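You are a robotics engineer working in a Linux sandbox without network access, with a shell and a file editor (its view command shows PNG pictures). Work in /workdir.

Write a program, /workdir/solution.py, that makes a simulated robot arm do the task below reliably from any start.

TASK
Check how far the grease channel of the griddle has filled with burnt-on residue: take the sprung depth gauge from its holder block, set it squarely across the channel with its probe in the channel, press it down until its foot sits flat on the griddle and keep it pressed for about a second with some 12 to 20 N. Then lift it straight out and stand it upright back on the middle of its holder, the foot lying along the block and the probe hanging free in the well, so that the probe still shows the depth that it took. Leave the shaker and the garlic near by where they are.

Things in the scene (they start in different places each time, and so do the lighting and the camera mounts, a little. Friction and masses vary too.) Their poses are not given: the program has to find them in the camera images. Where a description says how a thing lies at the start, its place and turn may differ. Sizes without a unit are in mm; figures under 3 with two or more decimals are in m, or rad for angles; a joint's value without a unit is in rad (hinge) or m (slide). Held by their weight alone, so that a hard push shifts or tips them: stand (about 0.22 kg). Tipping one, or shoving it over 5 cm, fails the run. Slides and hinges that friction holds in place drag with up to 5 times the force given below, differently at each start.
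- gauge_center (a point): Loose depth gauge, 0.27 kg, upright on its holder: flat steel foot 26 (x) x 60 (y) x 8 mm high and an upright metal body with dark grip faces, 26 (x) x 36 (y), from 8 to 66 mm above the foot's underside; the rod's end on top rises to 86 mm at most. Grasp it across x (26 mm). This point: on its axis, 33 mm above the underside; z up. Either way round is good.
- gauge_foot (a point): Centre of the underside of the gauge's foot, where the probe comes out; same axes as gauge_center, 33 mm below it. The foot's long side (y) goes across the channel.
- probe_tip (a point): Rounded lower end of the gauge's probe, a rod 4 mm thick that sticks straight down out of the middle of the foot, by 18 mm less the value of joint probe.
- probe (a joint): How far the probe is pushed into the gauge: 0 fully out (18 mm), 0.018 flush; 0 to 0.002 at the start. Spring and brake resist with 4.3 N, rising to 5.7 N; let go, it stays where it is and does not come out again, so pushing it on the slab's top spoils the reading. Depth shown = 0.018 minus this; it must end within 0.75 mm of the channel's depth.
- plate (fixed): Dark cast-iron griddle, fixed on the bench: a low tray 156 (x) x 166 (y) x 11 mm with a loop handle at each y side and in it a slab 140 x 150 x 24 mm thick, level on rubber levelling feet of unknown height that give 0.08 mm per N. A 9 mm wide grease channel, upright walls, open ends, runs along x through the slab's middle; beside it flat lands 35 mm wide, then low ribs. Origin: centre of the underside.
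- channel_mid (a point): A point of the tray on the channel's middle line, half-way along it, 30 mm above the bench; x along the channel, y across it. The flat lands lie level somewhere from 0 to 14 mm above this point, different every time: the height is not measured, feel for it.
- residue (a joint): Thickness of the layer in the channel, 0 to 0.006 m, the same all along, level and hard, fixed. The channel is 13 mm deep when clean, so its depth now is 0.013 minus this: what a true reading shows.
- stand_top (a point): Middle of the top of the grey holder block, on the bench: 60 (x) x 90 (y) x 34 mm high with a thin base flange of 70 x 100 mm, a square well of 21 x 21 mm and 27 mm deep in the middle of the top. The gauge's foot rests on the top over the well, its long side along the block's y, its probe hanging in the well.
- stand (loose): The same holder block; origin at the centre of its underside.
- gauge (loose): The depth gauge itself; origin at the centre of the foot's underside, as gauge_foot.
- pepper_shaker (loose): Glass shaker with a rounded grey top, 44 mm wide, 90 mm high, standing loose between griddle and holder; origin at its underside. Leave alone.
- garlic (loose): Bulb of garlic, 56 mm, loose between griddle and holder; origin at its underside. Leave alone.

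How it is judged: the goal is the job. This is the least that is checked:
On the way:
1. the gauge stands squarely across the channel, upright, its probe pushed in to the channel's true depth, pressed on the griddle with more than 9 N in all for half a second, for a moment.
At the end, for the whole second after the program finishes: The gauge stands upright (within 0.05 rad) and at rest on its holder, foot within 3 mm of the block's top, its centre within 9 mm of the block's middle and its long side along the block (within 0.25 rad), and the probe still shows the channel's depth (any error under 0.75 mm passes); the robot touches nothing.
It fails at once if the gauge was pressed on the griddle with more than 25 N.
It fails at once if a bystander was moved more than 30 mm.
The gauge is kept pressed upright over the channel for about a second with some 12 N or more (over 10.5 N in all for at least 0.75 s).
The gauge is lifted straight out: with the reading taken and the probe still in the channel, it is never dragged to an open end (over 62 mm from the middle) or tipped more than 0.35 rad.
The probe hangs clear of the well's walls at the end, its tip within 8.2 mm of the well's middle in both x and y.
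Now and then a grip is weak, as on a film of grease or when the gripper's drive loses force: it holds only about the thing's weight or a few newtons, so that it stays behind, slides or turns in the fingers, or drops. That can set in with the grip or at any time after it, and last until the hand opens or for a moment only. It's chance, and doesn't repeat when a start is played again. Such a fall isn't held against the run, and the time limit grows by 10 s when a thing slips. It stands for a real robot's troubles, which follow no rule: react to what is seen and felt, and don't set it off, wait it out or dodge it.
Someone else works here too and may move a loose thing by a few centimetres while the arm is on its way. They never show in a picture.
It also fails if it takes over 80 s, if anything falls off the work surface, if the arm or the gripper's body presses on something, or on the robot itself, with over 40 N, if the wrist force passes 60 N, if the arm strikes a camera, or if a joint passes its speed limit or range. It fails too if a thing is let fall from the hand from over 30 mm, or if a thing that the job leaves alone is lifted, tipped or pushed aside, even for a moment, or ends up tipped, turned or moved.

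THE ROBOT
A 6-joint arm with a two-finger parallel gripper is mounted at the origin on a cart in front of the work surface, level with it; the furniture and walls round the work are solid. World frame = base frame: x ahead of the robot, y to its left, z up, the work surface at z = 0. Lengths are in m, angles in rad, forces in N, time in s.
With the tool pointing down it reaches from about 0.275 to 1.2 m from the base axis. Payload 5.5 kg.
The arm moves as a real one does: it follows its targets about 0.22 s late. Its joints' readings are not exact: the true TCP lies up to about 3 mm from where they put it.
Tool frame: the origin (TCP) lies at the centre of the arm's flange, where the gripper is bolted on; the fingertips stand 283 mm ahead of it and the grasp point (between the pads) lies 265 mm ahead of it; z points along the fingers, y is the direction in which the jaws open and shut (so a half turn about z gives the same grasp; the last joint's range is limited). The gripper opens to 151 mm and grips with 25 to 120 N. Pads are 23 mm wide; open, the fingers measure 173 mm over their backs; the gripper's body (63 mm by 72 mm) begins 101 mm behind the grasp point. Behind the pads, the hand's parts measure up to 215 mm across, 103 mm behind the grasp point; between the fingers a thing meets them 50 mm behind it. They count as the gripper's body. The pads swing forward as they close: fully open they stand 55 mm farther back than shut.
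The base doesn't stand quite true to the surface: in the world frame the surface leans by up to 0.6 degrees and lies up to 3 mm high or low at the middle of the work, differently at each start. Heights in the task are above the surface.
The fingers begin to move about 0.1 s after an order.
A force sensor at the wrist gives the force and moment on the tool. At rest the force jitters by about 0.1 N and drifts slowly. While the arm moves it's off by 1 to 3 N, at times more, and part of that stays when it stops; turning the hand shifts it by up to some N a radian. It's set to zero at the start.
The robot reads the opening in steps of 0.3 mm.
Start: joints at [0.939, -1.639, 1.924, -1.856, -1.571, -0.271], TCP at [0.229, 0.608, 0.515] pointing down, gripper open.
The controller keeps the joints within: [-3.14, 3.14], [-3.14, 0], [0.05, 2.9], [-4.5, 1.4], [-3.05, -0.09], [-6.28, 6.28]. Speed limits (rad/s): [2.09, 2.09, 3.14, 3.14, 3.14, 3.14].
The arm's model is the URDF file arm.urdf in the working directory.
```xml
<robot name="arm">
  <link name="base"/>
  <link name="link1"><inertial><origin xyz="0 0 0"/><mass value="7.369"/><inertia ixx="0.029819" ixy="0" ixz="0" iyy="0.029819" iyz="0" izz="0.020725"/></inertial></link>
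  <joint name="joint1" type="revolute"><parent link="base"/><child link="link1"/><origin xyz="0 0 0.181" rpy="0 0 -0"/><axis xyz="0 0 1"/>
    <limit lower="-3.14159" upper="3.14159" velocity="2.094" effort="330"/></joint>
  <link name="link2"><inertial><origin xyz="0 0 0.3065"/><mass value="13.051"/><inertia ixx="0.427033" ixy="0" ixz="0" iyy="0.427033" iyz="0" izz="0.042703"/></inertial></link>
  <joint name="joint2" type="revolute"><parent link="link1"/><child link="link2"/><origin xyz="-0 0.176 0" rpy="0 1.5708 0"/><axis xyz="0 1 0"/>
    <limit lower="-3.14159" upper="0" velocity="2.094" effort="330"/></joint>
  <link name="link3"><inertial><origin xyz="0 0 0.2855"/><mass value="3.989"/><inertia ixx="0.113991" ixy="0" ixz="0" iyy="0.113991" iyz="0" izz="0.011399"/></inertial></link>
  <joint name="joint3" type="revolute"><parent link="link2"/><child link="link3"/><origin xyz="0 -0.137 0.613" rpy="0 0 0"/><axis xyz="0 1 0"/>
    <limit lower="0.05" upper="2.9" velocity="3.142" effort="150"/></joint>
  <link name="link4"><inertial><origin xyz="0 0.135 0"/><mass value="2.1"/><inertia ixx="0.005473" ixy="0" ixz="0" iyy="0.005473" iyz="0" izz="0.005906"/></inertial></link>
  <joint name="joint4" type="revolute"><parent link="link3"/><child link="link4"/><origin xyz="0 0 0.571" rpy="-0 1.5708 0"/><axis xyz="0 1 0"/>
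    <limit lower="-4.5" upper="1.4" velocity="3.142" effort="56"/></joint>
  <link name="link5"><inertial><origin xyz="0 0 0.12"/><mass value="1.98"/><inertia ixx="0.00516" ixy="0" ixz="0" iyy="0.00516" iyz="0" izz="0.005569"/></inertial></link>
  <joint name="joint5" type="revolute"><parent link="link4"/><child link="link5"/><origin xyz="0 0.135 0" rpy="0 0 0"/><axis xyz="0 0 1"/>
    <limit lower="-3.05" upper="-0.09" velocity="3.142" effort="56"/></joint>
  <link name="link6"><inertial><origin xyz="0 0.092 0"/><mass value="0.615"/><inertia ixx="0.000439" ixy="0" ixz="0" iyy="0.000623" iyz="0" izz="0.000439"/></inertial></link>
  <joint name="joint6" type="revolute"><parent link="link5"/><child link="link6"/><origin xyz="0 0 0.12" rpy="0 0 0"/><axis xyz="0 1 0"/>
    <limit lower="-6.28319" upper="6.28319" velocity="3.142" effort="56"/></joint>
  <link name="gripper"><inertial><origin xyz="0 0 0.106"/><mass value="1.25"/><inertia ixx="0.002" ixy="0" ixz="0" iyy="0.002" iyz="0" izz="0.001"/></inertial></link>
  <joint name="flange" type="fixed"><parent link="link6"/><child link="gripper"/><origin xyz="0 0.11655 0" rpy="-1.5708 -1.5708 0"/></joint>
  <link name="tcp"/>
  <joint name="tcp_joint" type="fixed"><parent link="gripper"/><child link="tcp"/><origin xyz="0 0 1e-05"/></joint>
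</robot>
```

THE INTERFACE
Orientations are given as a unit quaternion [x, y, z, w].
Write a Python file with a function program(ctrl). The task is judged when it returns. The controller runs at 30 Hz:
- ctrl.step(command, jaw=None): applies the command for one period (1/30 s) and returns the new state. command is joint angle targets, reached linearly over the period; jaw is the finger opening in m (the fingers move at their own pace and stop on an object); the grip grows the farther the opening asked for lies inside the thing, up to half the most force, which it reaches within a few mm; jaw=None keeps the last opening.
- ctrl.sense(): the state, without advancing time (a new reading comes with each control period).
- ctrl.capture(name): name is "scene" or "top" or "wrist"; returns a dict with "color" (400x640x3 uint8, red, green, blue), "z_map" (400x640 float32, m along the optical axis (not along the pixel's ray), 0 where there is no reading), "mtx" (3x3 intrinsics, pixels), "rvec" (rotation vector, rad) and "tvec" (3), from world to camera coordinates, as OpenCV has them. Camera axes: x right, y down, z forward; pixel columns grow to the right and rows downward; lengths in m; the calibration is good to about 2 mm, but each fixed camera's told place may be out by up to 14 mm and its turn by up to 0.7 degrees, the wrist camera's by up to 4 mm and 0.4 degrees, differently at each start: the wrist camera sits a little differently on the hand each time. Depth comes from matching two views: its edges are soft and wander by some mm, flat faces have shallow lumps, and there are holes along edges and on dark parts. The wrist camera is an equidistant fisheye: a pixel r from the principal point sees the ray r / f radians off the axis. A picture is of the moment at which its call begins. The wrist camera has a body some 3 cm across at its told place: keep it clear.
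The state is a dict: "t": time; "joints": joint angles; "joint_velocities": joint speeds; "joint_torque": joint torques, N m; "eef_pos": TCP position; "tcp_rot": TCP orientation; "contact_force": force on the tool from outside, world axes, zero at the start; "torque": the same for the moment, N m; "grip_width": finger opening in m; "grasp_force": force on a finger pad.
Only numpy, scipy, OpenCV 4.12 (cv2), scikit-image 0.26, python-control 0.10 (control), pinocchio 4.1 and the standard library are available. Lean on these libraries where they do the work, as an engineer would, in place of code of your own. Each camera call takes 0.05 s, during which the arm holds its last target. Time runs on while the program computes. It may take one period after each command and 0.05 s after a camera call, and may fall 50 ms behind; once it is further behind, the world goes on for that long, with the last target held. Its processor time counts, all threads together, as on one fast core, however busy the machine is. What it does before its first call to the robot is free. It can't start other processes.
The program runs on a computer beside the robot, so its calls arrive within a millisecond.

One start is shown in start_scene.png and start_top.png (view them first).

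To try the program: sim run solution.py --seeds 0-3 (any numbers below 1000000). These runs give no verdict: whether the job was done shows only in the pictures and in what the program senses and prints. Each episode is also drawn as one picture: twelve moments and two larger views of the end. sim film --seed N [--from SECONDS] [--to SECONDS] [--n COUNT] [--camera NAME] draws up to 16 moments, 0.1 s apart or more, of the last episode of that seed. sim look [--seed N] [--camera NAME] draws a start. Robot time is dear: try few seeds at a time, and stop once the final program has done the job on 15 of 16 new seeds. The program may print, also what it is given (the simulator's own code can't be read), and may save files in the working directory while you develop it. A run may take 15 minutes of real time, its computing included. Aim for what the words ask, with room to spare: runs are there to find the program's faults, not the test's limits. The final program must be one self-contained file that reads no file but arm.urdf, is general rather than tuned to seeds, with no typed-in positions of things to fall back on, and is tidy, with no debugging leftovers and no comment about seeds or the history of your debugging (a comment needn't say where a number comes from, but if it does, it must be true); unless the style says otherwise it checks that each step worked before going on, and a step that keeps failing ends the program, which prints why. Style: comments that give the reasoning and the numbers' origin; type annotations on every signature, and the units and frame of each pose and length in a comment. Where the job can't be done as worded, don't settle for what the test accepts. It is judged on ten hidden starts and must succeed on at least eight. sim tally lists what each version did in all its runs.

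View /workdir/start_scene.png

View /workdir/start_top.png

```bash
cd /workdir; ls -la; sim --help; sim run --help; sim look --help; sim film --help; nproc; python -V
```

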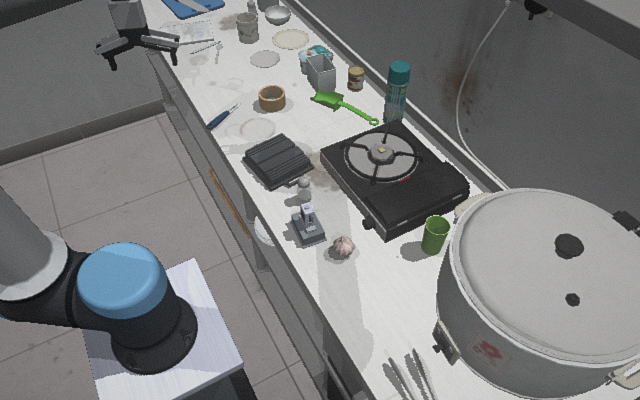

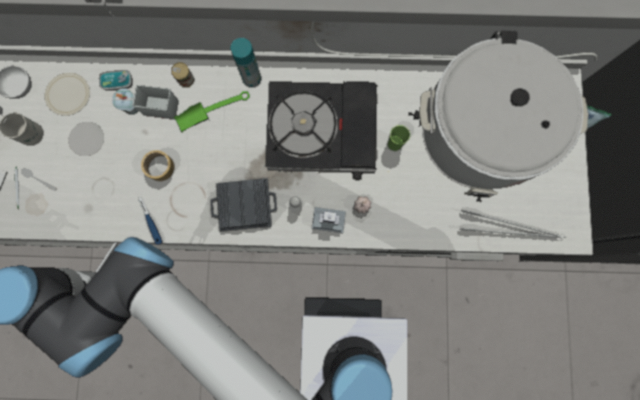

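```text
total 772
drwxr-xr-x  3 agent agent   4096 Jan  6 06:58 .
drwxr-xr-x 23 root  root    4096 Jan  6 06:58 ..
-rw-r--r--  1 agent agent   2861 Jan  1  1970 arm.urdf
drwxr-xr-x  2 agent agent   4096 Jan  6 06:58 pics
-rw-r--r--  1 agent agent 462194 Jan  1  1970 start_scene.png
-rw-r--r--  1 agent agent 308161 Jan  1  1970 start_top.png
usage: sim [-h] {run,look,film,tally} ...

positional arguments:
  {run,look,film,tally}

options:
  -h, --help            show this help message and exit
usage: sim run [-h] [--seeds SEEDS] [--film] program

positional arguments:
  program

options:
  -h, --help     show this help message and exit
  --seeds SEEDS
  --film
usage: sim look [-h] [--seed SEED] [--camera CAMERA]

options:
  -h, --help       show this help message and exit
  --seed SEED
  --camera CAMERA
usage: sim film [-h] [--seed SEED] [--from START] [--to STOP] [--n N]
                [--camera CAMERA]

options:
  -h, --help       show this help message and exit
  --seed SEED
  --from START
  --to STOP
  --n N
  --camera CAMERA
4
Python 3.13.15
```

```bash
cd /workdir; for s in 0 1 2 3 4 5; do sim look --seed $s --camera top; done; sim look --seed 0 --camera wrist; ls pics; sim tally
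```

```text
picture: /workdir/pics/look_1.png
picture: /workdir/pics/look_2.png
picture: /workdir/pics/look_3.png
picture: /workdir/pics/look_4.png
picture: /workdir/pics/look_5.png
picture: /workdir/pics/look_6.png
picture: /workdir/pics/look_7.png
look_1.png
look_2.png
look_3.png
look_4.png
look_5.png
look_6.png
look_7.png
no runs yet
```

```bash
cd /workdir; python -c "
import cv2,numpy as np
im=[cv2.imread(f'pics/look_{i}.png') for i in range(1,7)]
print(im[0].shape)
cv2.imwrite('m.png',np.vstack([np.hstack(im[i:i+2]) for i in (0,2,4)]))"
```

View /workdir/m.png

View /workdir/pics/look_7.png

```text
(400, 640, 3)
```

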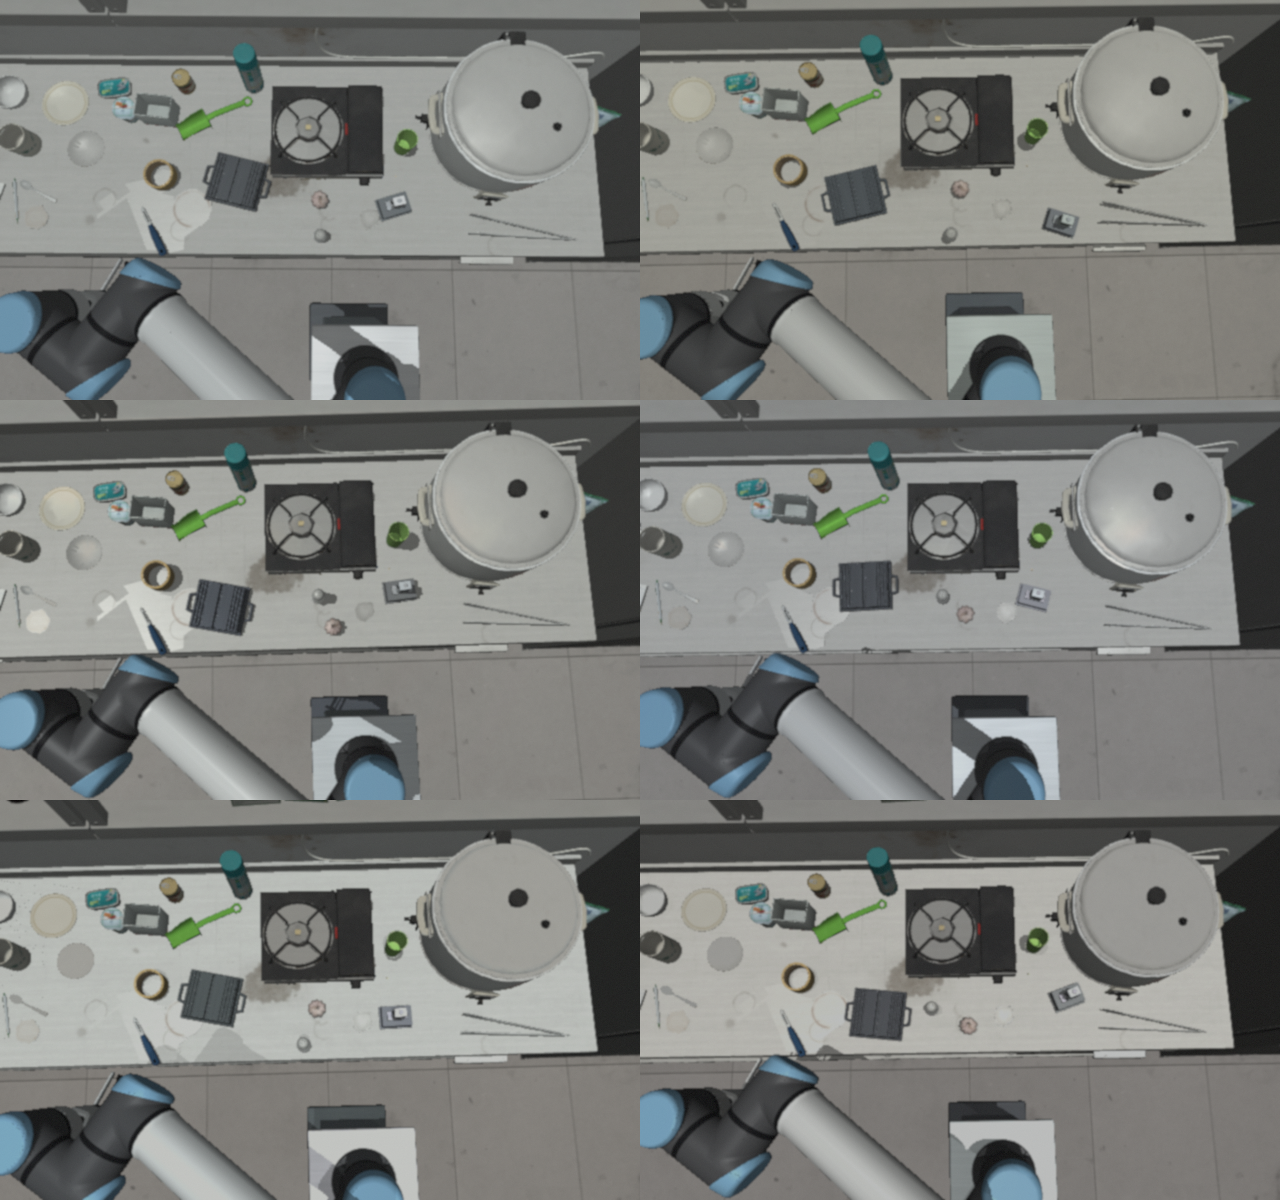

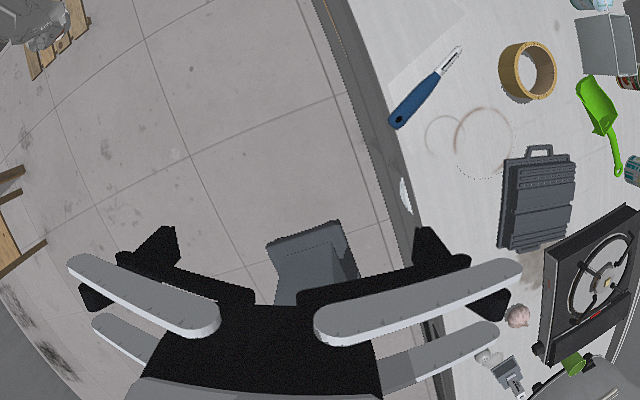

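```bash
cd /workdir; mkdir -p dev data; cat > dev/grab0.py <<'E'
import numpy as np, pickle, time
def program(ctrl):
    s=ctrl.sense(); print(s)
    d={n:ctrl.capture(n) for n in ('scene','top','wrist')}
    d['s']=s
    for n in ('scene','top','wrist'): print(n,{k:v for k,v in d[n].items() if k not in('color','z_map')})
    pickle.dump(d,open(f'data/start_{int(time.time()*1000)}.pkl','wb'))
E
sim run dev/grab0.py --seeds 0-1; ls data
```

```text
seed 0: ran (1.45 s)
  peaks (forces smoothed over 0.04 s; joint_speed as a share of its limit): {'wrist_N': 0.04, 'joint_speed': 0.0}
  printed:
    {'t': 0.0, 'joints': array([ 0.93899857, -1.63870059,  1.92420272, -1.85629938, -1.57080036,
           -0.27100376]), 'joint_velocities': array([ 6.48936229e-04, -3.40243792e-04, -8.26412172e-04, -8.85554111e-04,
           -7.57807989e-04,  3.45715498e-06]), 'joint_torque': array([ 3.59840741e-02, -4.07898534e+01, -4.70803822e+01, -4.55017631e+00,
           -2.48050383e-02,  1.69533671e-02]), 'eef_pos': array([0.22947447, 0.60816124, 0.51520935]), 'tcp_rot': array([8.22501437e-01, 5.68763032e-01, 1.09184008e-06, 1.75401206e-06]), 'contact_force': array([0., 0., 0.]), 'torque': array([-7.98158269e-05, -1.12303418e-03,  6.79335057e-04]), 'grasp_force': 0.0, 'grip_width': 0.150699}
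    scene {'mtx': array([[466.865015  ,   0.        , 315.62124935],
           [  0.        , 466.865015  , 202.57941545],
           [  0.        ,   0.        ,   1.        ]]), 'rvec': array([ 2.3376844 , -0.64428059,  0.20284604]), 'tvec': array([-0.35308432,  0.30950347,  1.06428023])}
    top {'mtx': array([[444.59973832,   0.        , 318.61593502],
           [  0.        , 444.59973832, 205.42817037],
           [  0.        ,   0.        ,   1.        ]]), 'rvec': array([ 2.14006831, -2.14727148,  0.15294903]), 'tvec': array([0.14163364, 0.51355406, 1.31459526])}
    wrist {'mtx': array([[309.70691629,   0.        , 322.4529787 ],
           [  0.        , 309.70691629, 195.11604832],
           [  0.        ,   0.        ,   1.        ]]), 'rvec': array([-2.77650257,  0.50673128,  0.08352882]), 'tvec': array([-0.02015214,  0.55139991,  0.66526257])}
seed 1: ran (1.45 s)
  peaks (forces smoothed over 0.04 s; joint_speed as a share of its limit): {'wrist_N': 0.04, 'joint_speed': 0.0}
  printed:
    {'t': 0.0, 'joints': array([ 0.93900029, -1.63869889,  1.92420024, -1.85630115, -1.57079993,
           -0.27099931]), 'joint_velocities': array([-0.00016123,  0.00019542, -0.00069342, -0.00025426,  0.00158312,
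            0.00117326]), 'joint_torque': array([-4.09406385e-01, -4.00374118e+01, -4.72121226e+01, -4.57411821e+00,
            1.24608784e-02,  3.92480892e-02]), 'eef_pos': array([0.22947425, 0.60816285, 0.51521015]), 'tcp_rot': array([8.22502212e-01, 5.68761911e-01, 2.22859083e-06, 1.13403107e-06]), 'contact_force': array([0., 0., 0.]), 'torque': array([0.01301661, 0.00867724, 0.0049048 ]), 'grasp_force': 0.0, 'grip_width': 0.150699}
    scene {'mtx': array([[466.865015  ,   0.        , 315.62124935],
           [  0.        , 466.865015  , 202.57941545],
           [  0.        ,   0.        ,   1.        ]]), 'rvec': array([ 2.34689864, -0.62780676,  0.22498038]), 'tvec': array([-0.38213572,  0.32804594,  1.03594321])}
    top {'mtx': array([[444.59973832,   0.        , 318.61593502],
           [  0.        , 444.59973832, 205.42817037],
           [  0.        ,   0.        ,   1.        ]]), 'rvec': array([ 2.14236793, -2.18326345,  0.12469437]), 'tvec': array([0.14208844, 0.46869135, 1.31884171])}
    wrist {'mtx': array([[309.70691629,   0.        , 322.4529787 ],
           [  0.        , 309.70691629, 195.11604832],
           [  0.        ,   0.        ,   1.        ]]), 'rvec': array([-2.77650264,  0.50673146,  0.08352857]), 'tvec': array([-0.02015299,  0.55140033,  0.66526088])}
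2 run
start_1799218789838.pkl
start_1799218789972.pkl
```

```bash
cd /workdir; cat > dev/util.py <<'E'
import numpy as np, cv2, pickle, glob
from scipy.spatial.transform import Rotation as Rot
def cloud(c,fish=False):
    K=c['mtx']; v,u=np.mgrid[:400,:640]
    x=(u-K[0,2])/K[0,0]; y=(v-K[1,2])/K[1,1]
    if fish:
        r=np.hypot(x,y)+1e-12; s=np.tan(np.minimum(r,1.5))/r; x=x*s;y=y*s
    z=c['z_map']; P=np.dstack([x*z,y*z,z])
    R=cv2.Rodrigues(c['rvec'])[0]
    return (P-c['tvec'])@R, z>0
E
cat > dev/a.py <<'E'
from util import *
fs=sorted(glob.glob('data/start_*.pkl'))
rows=[]
for f in fs:
    d=pickle.load(open(f,'rb'))
    for n in('scene','top','wrist'):
        R=cv2.Rodrigues(d[n]['rvec'])[0]; print(n,-R.T@d[n]['tvec'])
    Rt=Rot.from_quat(d['s']['tcp_rot']).as_matrix()
    print(Rt); print('cam in tool',Rt.T@(-R.T@d['wrist']['tvec']-d['s']['eef_pos']),'\n',Rt.T@R.T)
    row=[]
    for n in('scene','top'):
        P,ok=cloud(d[n]); h=cv2.applyColorMap(np.clip((P[...,2]+.02)/.14*255,0,255).astype('u1'),cv2.COLORMAP_TURBO); h[~ok]=0
        row.append(h)
    rows.append(np.hstack(row))
    P,ok=cloud(d['top'])
    for u,v in[(235,182),(395,206),(300,250),(300,65),(530,100),(320,130),(0,200),(580,200)]:print(u,v,P[v,u].round(3))
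cv2.imwrite('m.png',np.vstack(rows))
E
python dev/a.py
```

View /workdir/m.png

```text
scene [ 0.0936679  -0.60409157  0.9896732 ]
top [0.31685702 0.13504689 1.37598057]
wrist [0.27854598 0.67965243 0.45552934]
[[ 3.53017226e-01  9.35616822e-01  3.79131451e-06]
 [ 9.35616822e-01 -3.53017226e-01 -1.64335833e-06]
 [-1.99154365e-07  4.12735144e-06 -1.00000000e+00]]
cam in tool [0.08421146 0.02067427 0.05968008] 
 [[-3.45764751e-04 -9.48159015e-01 -3.17796102e-01]
 [ 9.99999752e-01 -1.33091564e-04 -6.90923196e-04]
 [ 6.12809077e-04 -3.17796262e-01  9.48158826e-01]]
235 182 [0.588 0.396 0.038]
395 206 [ 0.503 -0.083  0.095]
300 250 [0.381 0.198 0.002]
300 65 [0.982 0.199 0.007]
530 100 [ 0.734 -0.385  0.323]
320 130 [0.74  0.135 0.074]
0 200 [0.539 1.136 0.008]
580 200 [ 0.535 -0.681 -0.006]
scene [ 0.12130583 -0.57730975  0.98935258]
top [0.31778562 0.1357808  1.36373752]
wrist [0.27854668 0.67965194 0.4555277 ]
[[ 3.53019776e-01  9.35615860e-01  4.95602914e-06]
 [ 9.35615860e-01 -3.53019776e-01  6.69589033e-07]
 [ 2.37605442e-06  4.40056130e-06 -1.00000000e+00]]
cam in tool [0.08420973 0.02067562 0.05968274] 
 [[-3.43132890e-04 -9.48158237e-01 -3.17798426e-01]
 [ 9.99999753e-01 -1.30564066e-04 -6.90177774e-04]
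 [ 6.12904687e-04 -3.17798585e-01  9.48158048e-01]]
235 182 [0.548 0.387 0.025]
395 206 [ 0.469 -0.104 -0.008]
300 250 [0.318 0.136 1.364]
300 65 [ 0.932  0.185 -0.009]
530 100 [ 0.7   -0.405  0.278]
320 130 [0.694 0.125 0.068]
0 200 [0.509 1.115 0.004]
580 200 [ 0.477 -0.681 -0.009]
```

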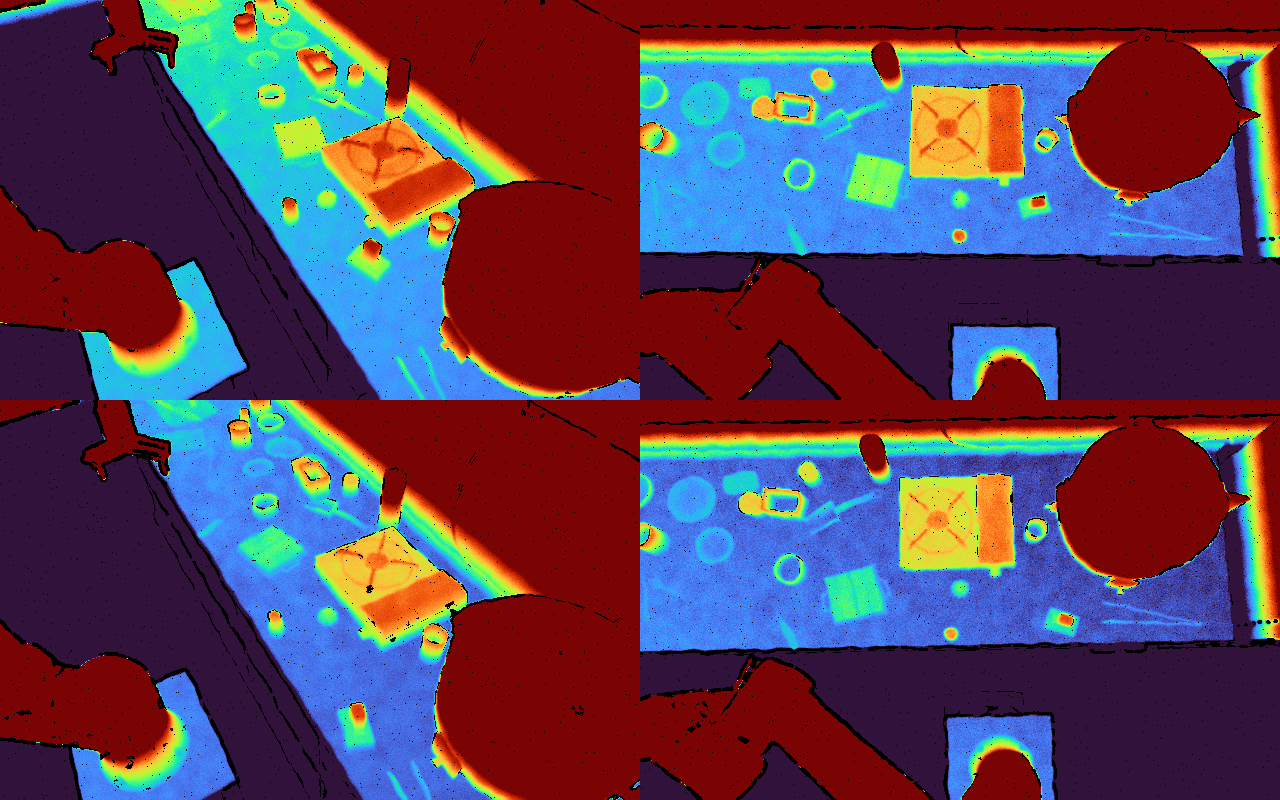

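```bash
cd /workdir; cat > dev/base.py <<'E'
import numpy as np, cv2, pickle, time
import pinocchio as pin
from scipy import ndimage, optimize
from scipy.spatial.transform import Rotation as Rot
DT=1/30
def cloud(c,fish=False):
    K=c['mtx']; v,u=np.mgrid[:400,:640]
    x=(u-K[0,2])/K[0,0]; y=(v-K[1,2])/K[1,1]
    if fish:
        r=np.hypot(x,y)+1e-12; s=np.tan(np.minimum(r,1.5))/r; x=x*s;y=y*s
    z=c['z_map']; P=np.dstack([x*z,y*z,z])
    R=cv2.Rodrigues(c['rvec'])[0]
    return (P-c['tvec'])@R, z>0
def down(yaw):
    c,s=np.cos(yaw),np.sin(yaw)
    return np.array([[-s,c,0],[c,s,0],[0,0,-1.]])
class Arm:
    def __init__(s,ctrl):
        s.m=pin.buildModelFromUrdf('arm.urdf'); s.d=s.m.createData(); s.f=s.m.getFrameId('tcp')
        s.c=ctrl; s.s=ctrl.sense(); s.q=np.array(s.s['joints']); s.log=[]
        T=s.fk(s.q); s.p=T.translation.copy(); s.R=T.rotation.copy(); s.jaw=None
    def fk(s,q):
        pin.framesForwardKinematics(s.m,s.d,q); return s.d.oMf[s.f]
    def ik(s,p,R):
        q=s.q.copy()
        for _ in range(20):
            T=s.fk(q); e=np.r_[p-T.translation,pin.log3(R@T.rotation.T)]
            if np.abs(e).max()<1e-7: break
            q+=np.linalg.solve(pin.computeFrameJacobian(s.m,s.d,q,s.f,pin.LOCAL_WORLD_ALIGNED),e)
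        return q
    def step(s,p=None,R=None):
        if p is not None: s.p=np.array(p,float)
        if R is not None: s.R=R
        s.q=s.ik(s.p,s.R); s.s=s.c.step(s.q,s.jaw); s.log.append(dict(s.s,cmd=s.p.copy())); return s.s
    def wait(s,t):
        for _ in range(round(t/DT)): s.step()
    def move(s,p,R=None,v=.3):
        R=s.R if R is None else R
        p0,R0=s.p.copy(),s.R.copy(); w=pin.log3(R@R0.T); L=np.linalg.norm(p-p0)
        T=max(1.875*L/v,1.875*np.linalg.norm(w)/1.5,np.sqrt(5.8*L/1.0),.2); n=int(T/DT)+1
        for i in range(1,n+1):
            u=i/n; a=u**3*(10-15*u+6*u*u); s.step(p0+a*(p-p0),pin.exp3(a*w)@R0)
def coarse(c):
    P,ok=cloud(c); 
    Q=P[ok]; Q=Q[(np.abs(Q[:,2])<.035)&(Q[:,0]>.3)&(np.hypot(Q[:,0],Q[:,1])<1.1)][::7]
    A=np.c_[Q[:,:2],np.ones(len(Q))]; k=np.ones(len(Q),bool)
    for t in(.015,.008,.005,.004):
        w=np.linalg.lstsq(A[k],Q[k,2],rcond=None)[0]; k=np.abs(A@w-Q[:,2])<t
    h=P[...,2]-(P[...,:2]@w[:2]+w[2])
    out=[]
    lab,n=ndimage.label(ndimage.binary_opening(ok&(h>.02)&(h<.055),np.ones((2,2))))
    for i,sl in enumerate(ndimage.find_objects(lab)):
        m=lab[sl]==i+1
        if m.sum()<100: continue
        r=cv2.minAreaRect((P[sl][m][:,:2]*1000).astype('f4')); out.append((r,m.sum(),np.median(h[sl][m])))
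    return out
E
cat > dev/tail1.py <<'E'
def program(ctrl):
    a=Arm(ctrl); top=ctrl.capture('top'); o=coarse(top)
    def pick(sz):
        r=min(o,key=lambda e:np.abs(np.sort(e[0][1])-sz).sum())[0]; print(r)
        return np.array(r[0])/1000,np.radians((r[2]+45)%90-45)
    g,gy=pick([145,155]); h,hy=pick([65,95])
    D={'top':top,'g':(g,gy),'h':(h,hy)}
    def snap(n):
        a.wait(.7); D[n]=dict(ctrl.capture('wrist'),s=a.s)
    a.jaw=.07
    R=down(gy)
    a.move(np.r_[g-.084*R[:2,0],.45],R); snap('g0')
    a.move(np.r_[g-.084*R[:2,0],.39],R); snap('g1')
    a.move(np.r_[g,.38],R); snap('g2')
    a.move(np.r_[g,.45],R)
    R=down(hy)
    a.move(np.r_[h-.084*R[:2,0],.43],R); snap('h0')
    a.move(np.r_[h,.41],R); snap('h1')
    D['log']=a.log
    pickle.dump(D,open(f'data/look_{int(time.time()*1000)}.pkl','wb'))
E
cat dev/base.py dev/tail1.py > dev/run1.py; sim run dev/run1.py --seeds 0-2
cat > dev/b.py <<'E'
from util import *
for j,f in enumerate(sorted(glob.glob('data/look_*.pkl'))):
    d=pickle.load(open(f,'rb')); rows=[]
    for n in('g1','g2','h0','h1'):
        P,ok=cloud(d[n],True); h=cv2.applyColorMap(np.clip((P[...,2]+.01)/(.07 if n[0]=='g' else .12)*255,0,255).astype('u1'),cv2.COLORMAP_TURBO); h[~ok]=0
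        rows.append(np.hstack([d[n]['color'][...,::-1],h]))
    cv2.imwrite(f'm{j}.png',np.vstack(rows))
E
python dev/b.py
```

View /workdir/m0.png

```text
seed 0: ran (14.33 s)
  peaks (forces smoothed over 0.04 s; joint_speed as a share of its limit): {'wrist_N': 1.17, 'joint_speed': 0.26}
  printed:
    ((596.73974609375, 399.45263671875), (158.19454956054688, 147.9987030029297), 77.86231994628906)
    ((518.2877807617188, -91.35804748535156), (61.16958236694336, 91.3470458984375), 15.182271003723145)
seed 1: ran (14.8 s)
  peaks (forces smoothed over 0.04 s; joint_speed as a share of its limit): {'wrist_N': 1.17, 'joint_speed': 0.34}
  printed:
    ((513.7857666015625, 452.3315124511719), (144.6044158935547, 156.17295837402344), 13.569665908813477)
    ((416.8509216308594, -175.86972045898438), (93.97836303710938, 61.43742370605469), 71.1286392211914)
seed 2: ran (14.3 s)
  peaks (forces smoothed over 0.04 s; joint_speed as a share of its limit): {'wrist_N': 1.2, 'joint_speed': 0.27}
  printed:
    ((510.783203125, 442.787109375), (156.27841186523438, 144.35678100585938), 78.48175048828125)
    ((543.4556274414062, -128.36856079101562), (66.7316665649414, 94.76360321044922), 7.708908557891846)
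seed 0 drawn, picture: /workdir/pics/film_5_0.png
seed 1 drawn, picture: /workdir/pics/film_5_1.png
seed 2 drawn, picture: /workdir/pics/film_5_2.png
3 run
```

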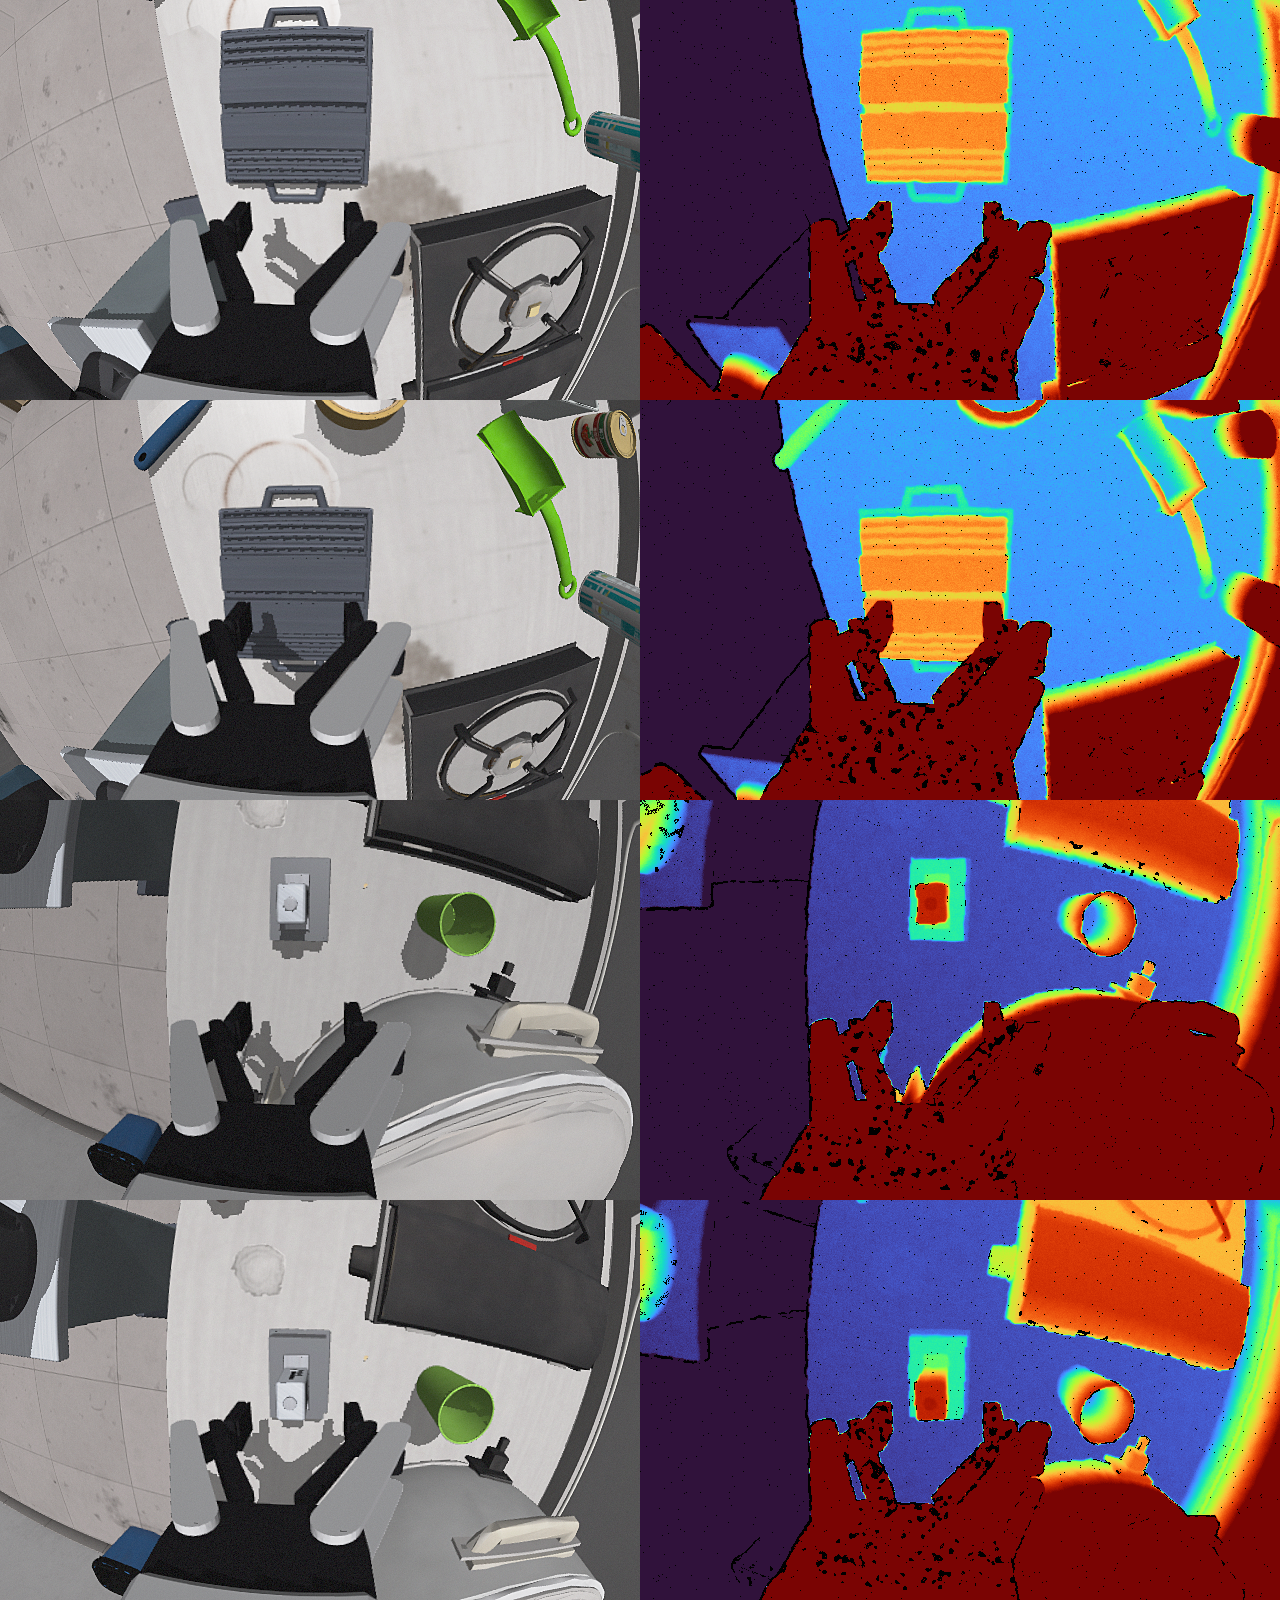

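```bash
cd /workdir; cat > dev/c.py <<'E'
from util import *
import matplotlib; matplotlib.use('Agg'); import matplotlib.pyplot as plt
fig,ax=plt.subplots(3,4,figsize=(20,13))
for j,f in enumerate(sorted(glob.glob('data/look_*.pkl'))):
    d=pickle.load(open(f,'rb'))
    def loc(n,key):
        P,ok=cloud(d[n],True); c,y=d[key]; R=Rot.from_euler('z',y).as_matrix()
        return ((P[ok]-np.r_[c,0])@R)*1000
    for n in('g0','g1','g2'):
        L=loc(n,'g'); k=(abs(L[:,0])<15)&(abs(L[:,1])<100)&(L[:,2]<60); ax[j,0].plot(L[k,1],L[k,2],'.',ms=1)
        k=(abs(L[:,0])<15)&(abs(L[:,1])<25)&(L[:,2]<60); ax[j,1].plot(L[k,1],L[k,2],'.',ms=2)
    for n in('h0','h1'):
        L=loc(n,'h'); cx=np.median(L[(L[:,2]>85)&(L[:,2]<120)&(np.hypot(L[:,0],L[:,1])<40),0])
        k=(abs(L[:,0]-cx)<7)&(abs(L[:,1])<70); ax[j,2].plot(L[k,1],L[k,2],'.',ms=2)
        k=(abs(L[:,1])<12)&(abs(L[:,0])<50); ax[j,3].plot(L[k,0],L[k,2],'.',ms=2)
plt.tight_layout();plt.savefig('m.png',dpi=80)
E
python dev/c.py
cat > dev/d.py <<'E'
from util import *
rows=[]
for j,f in enumerate(sorted(glob.glob('data/look_*.pkl'))):
    d=pickle.load(open(f,'rb'))
    rows.append(np.hstack([cv2.resize(d[n]['color'][y:y+130,x:x+w,::-1],None,fx=4,fy=4,interpolation=cv2.INTER_NEAREST) for n,x,y,w in(('g1',210,50,180),('h1',250,110,100),('h0',250,40,100))]))
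cv2.imwrite('m1.png',np.vstack(rows))
E
python dev/d.py
```

View /workdir/m.png

View /workdir/m1.png

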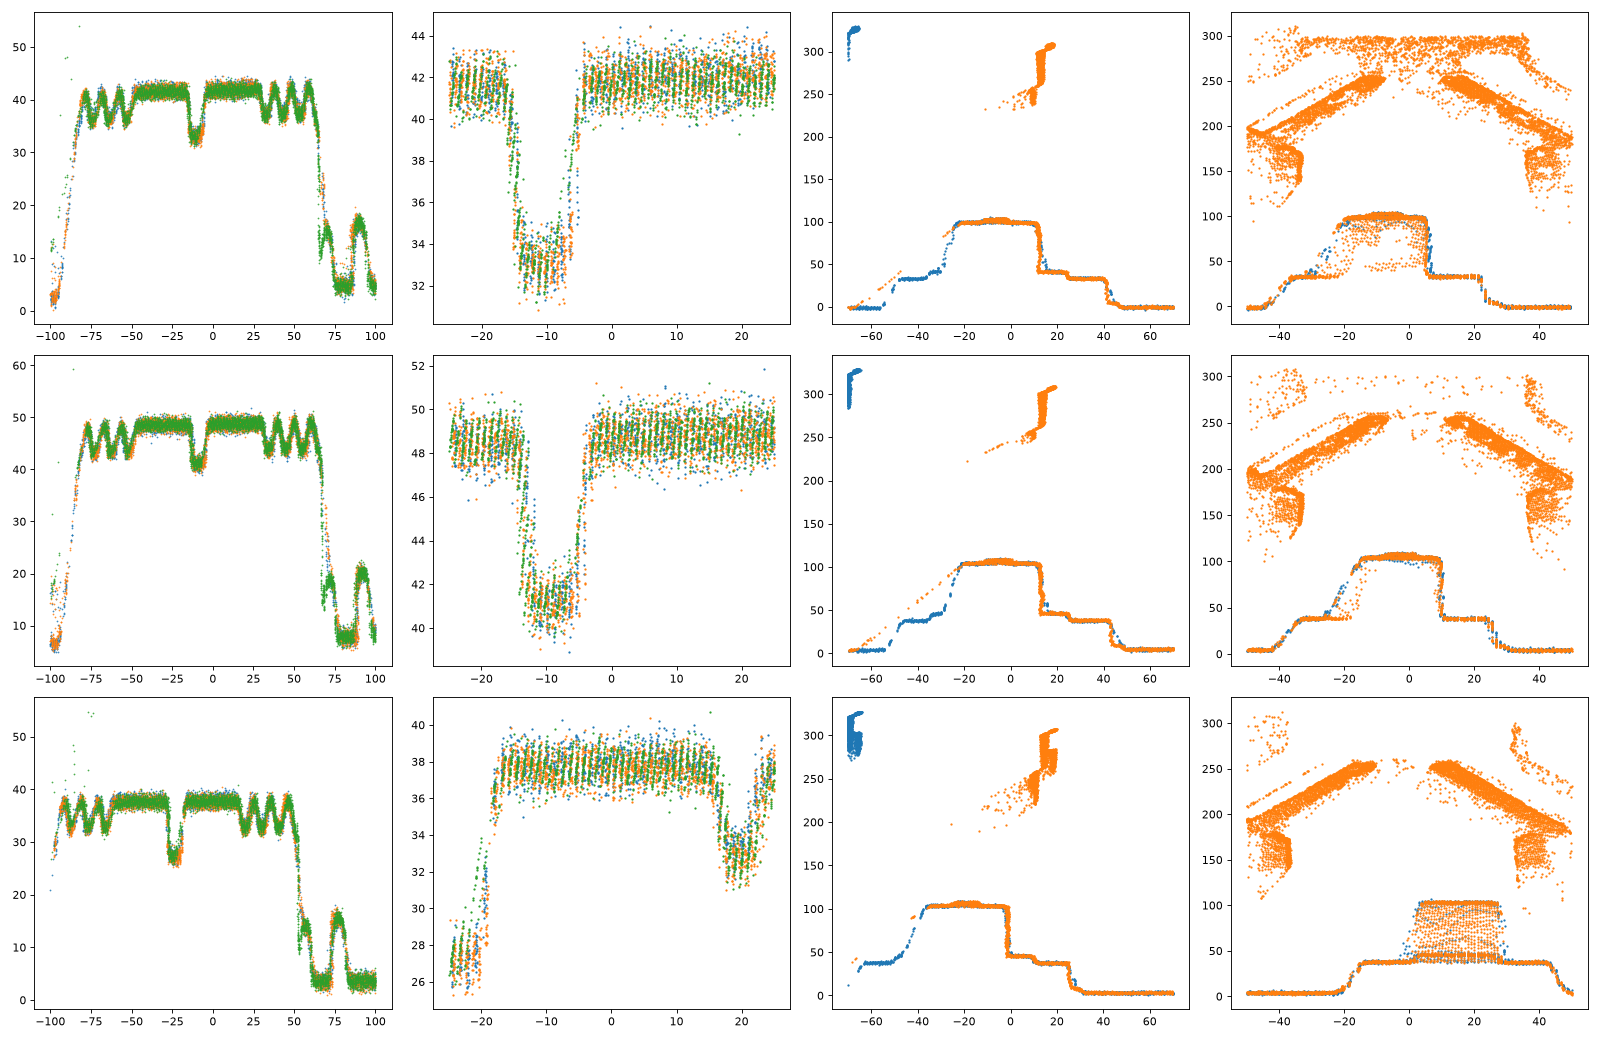

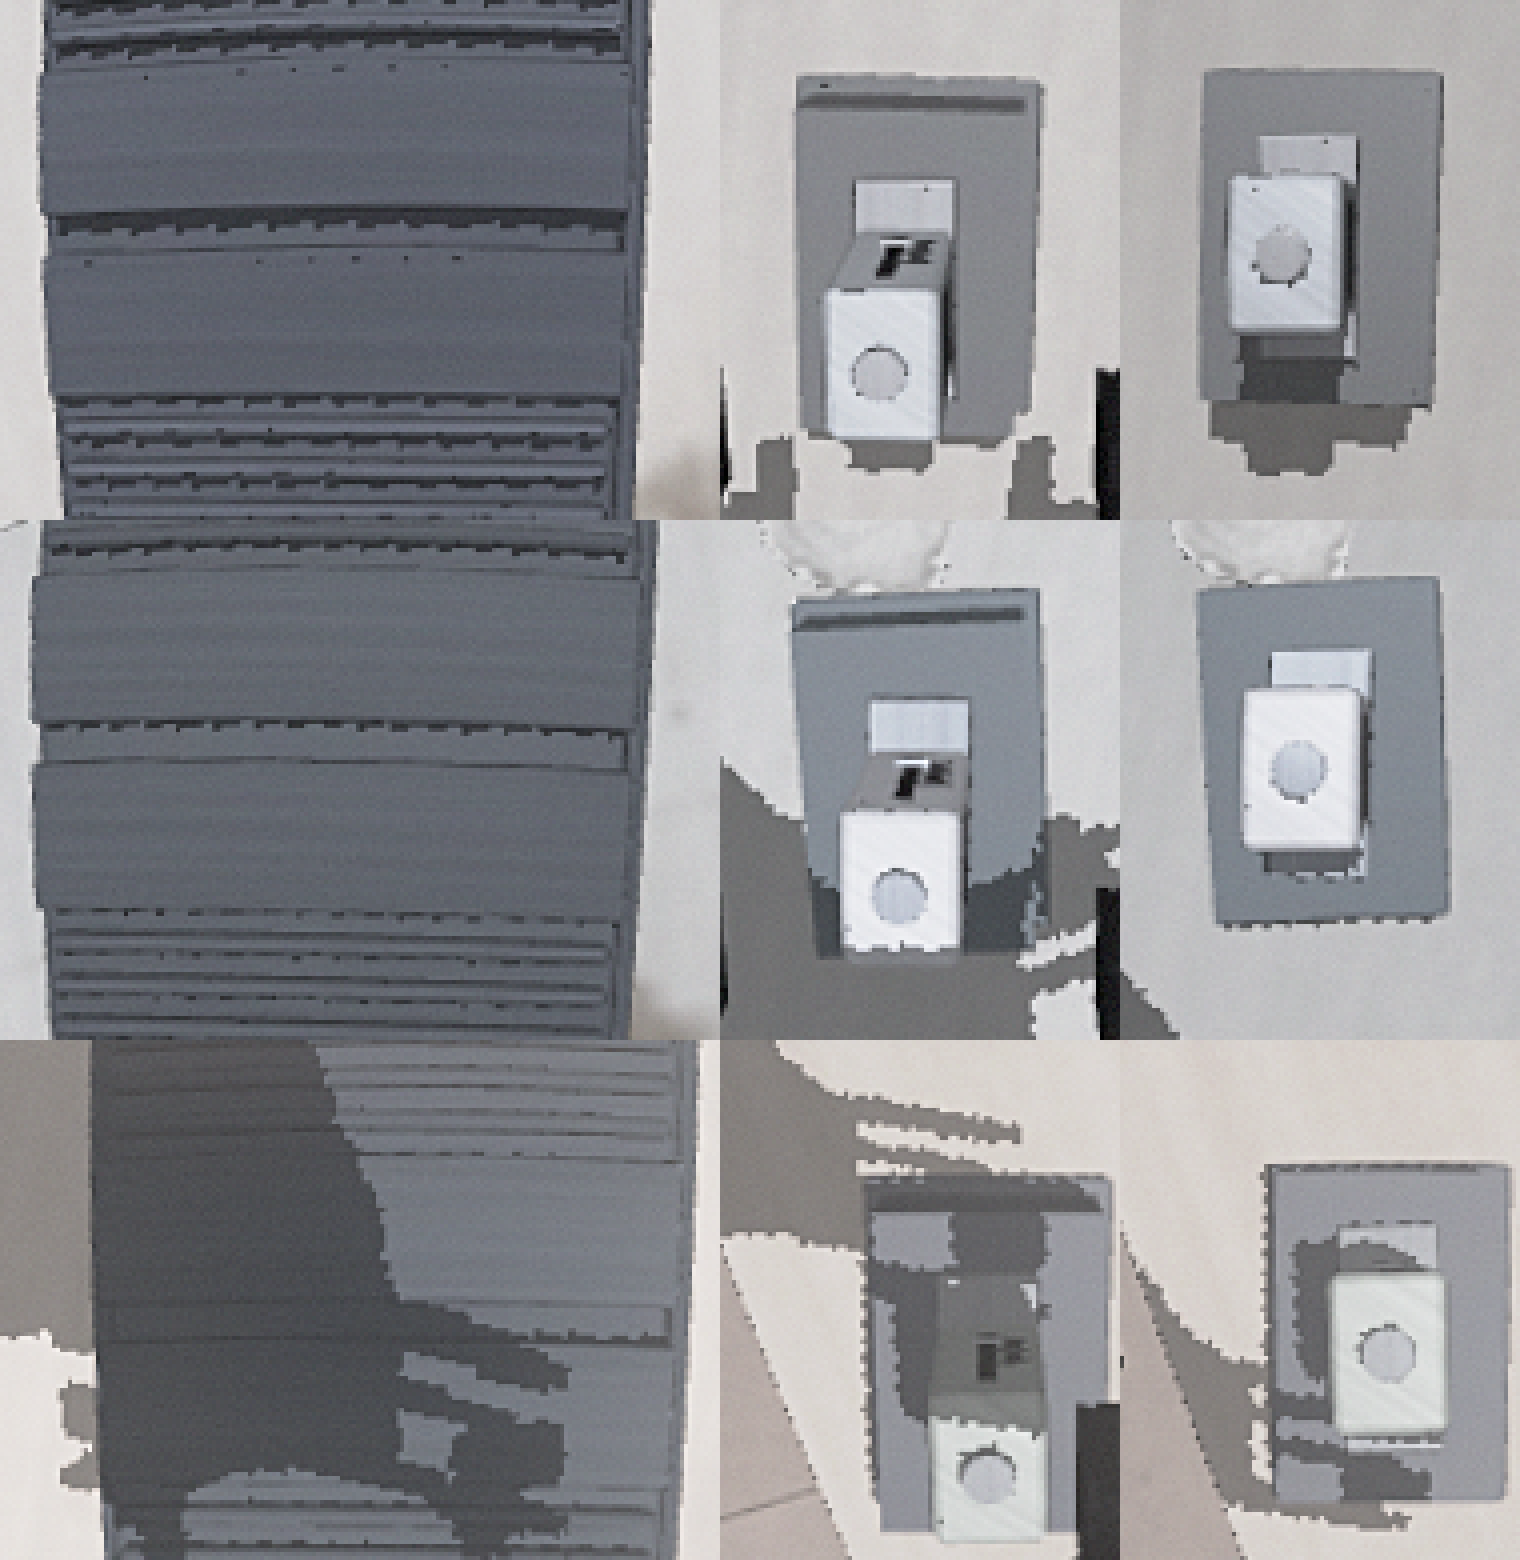

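```bash
cd /workdir; cat > dev/e.py <<'E'
from util import *
import matplotlib; matplotlib.use('Agg'); import matplotlib.pyplot as plt
fig,ax=plt.subplots(4,3,figsize=(20,13))
for j,f in enumerate(sorted(glob.glob('data/look_*.pkl'))):
    L=pickle.load(open(f,'rb'))['log']; g=lambda k:np.array([s[k] for s in L]); t=g('t')
    ax[0,j].plot(t,g('contact_force'));ax[1,j].plot(t,g('torque'));ax[2,j].plot(t,g('cmd'));ax[2,j].plot(t,g('eef_pos'),'--');ax[2,j].plot(t,g('grip_width'));ax[3,j].plot(t,1000*(g('eef_pos')-g('cmd')));ax[3,j].set_ylim(-2,2)
plt.tight_layout();plt.savefig('m.png',dpi=80)
E
python dev/e.py
```

View /workdir/m.png

View /workdir/pics/film_5_2.png

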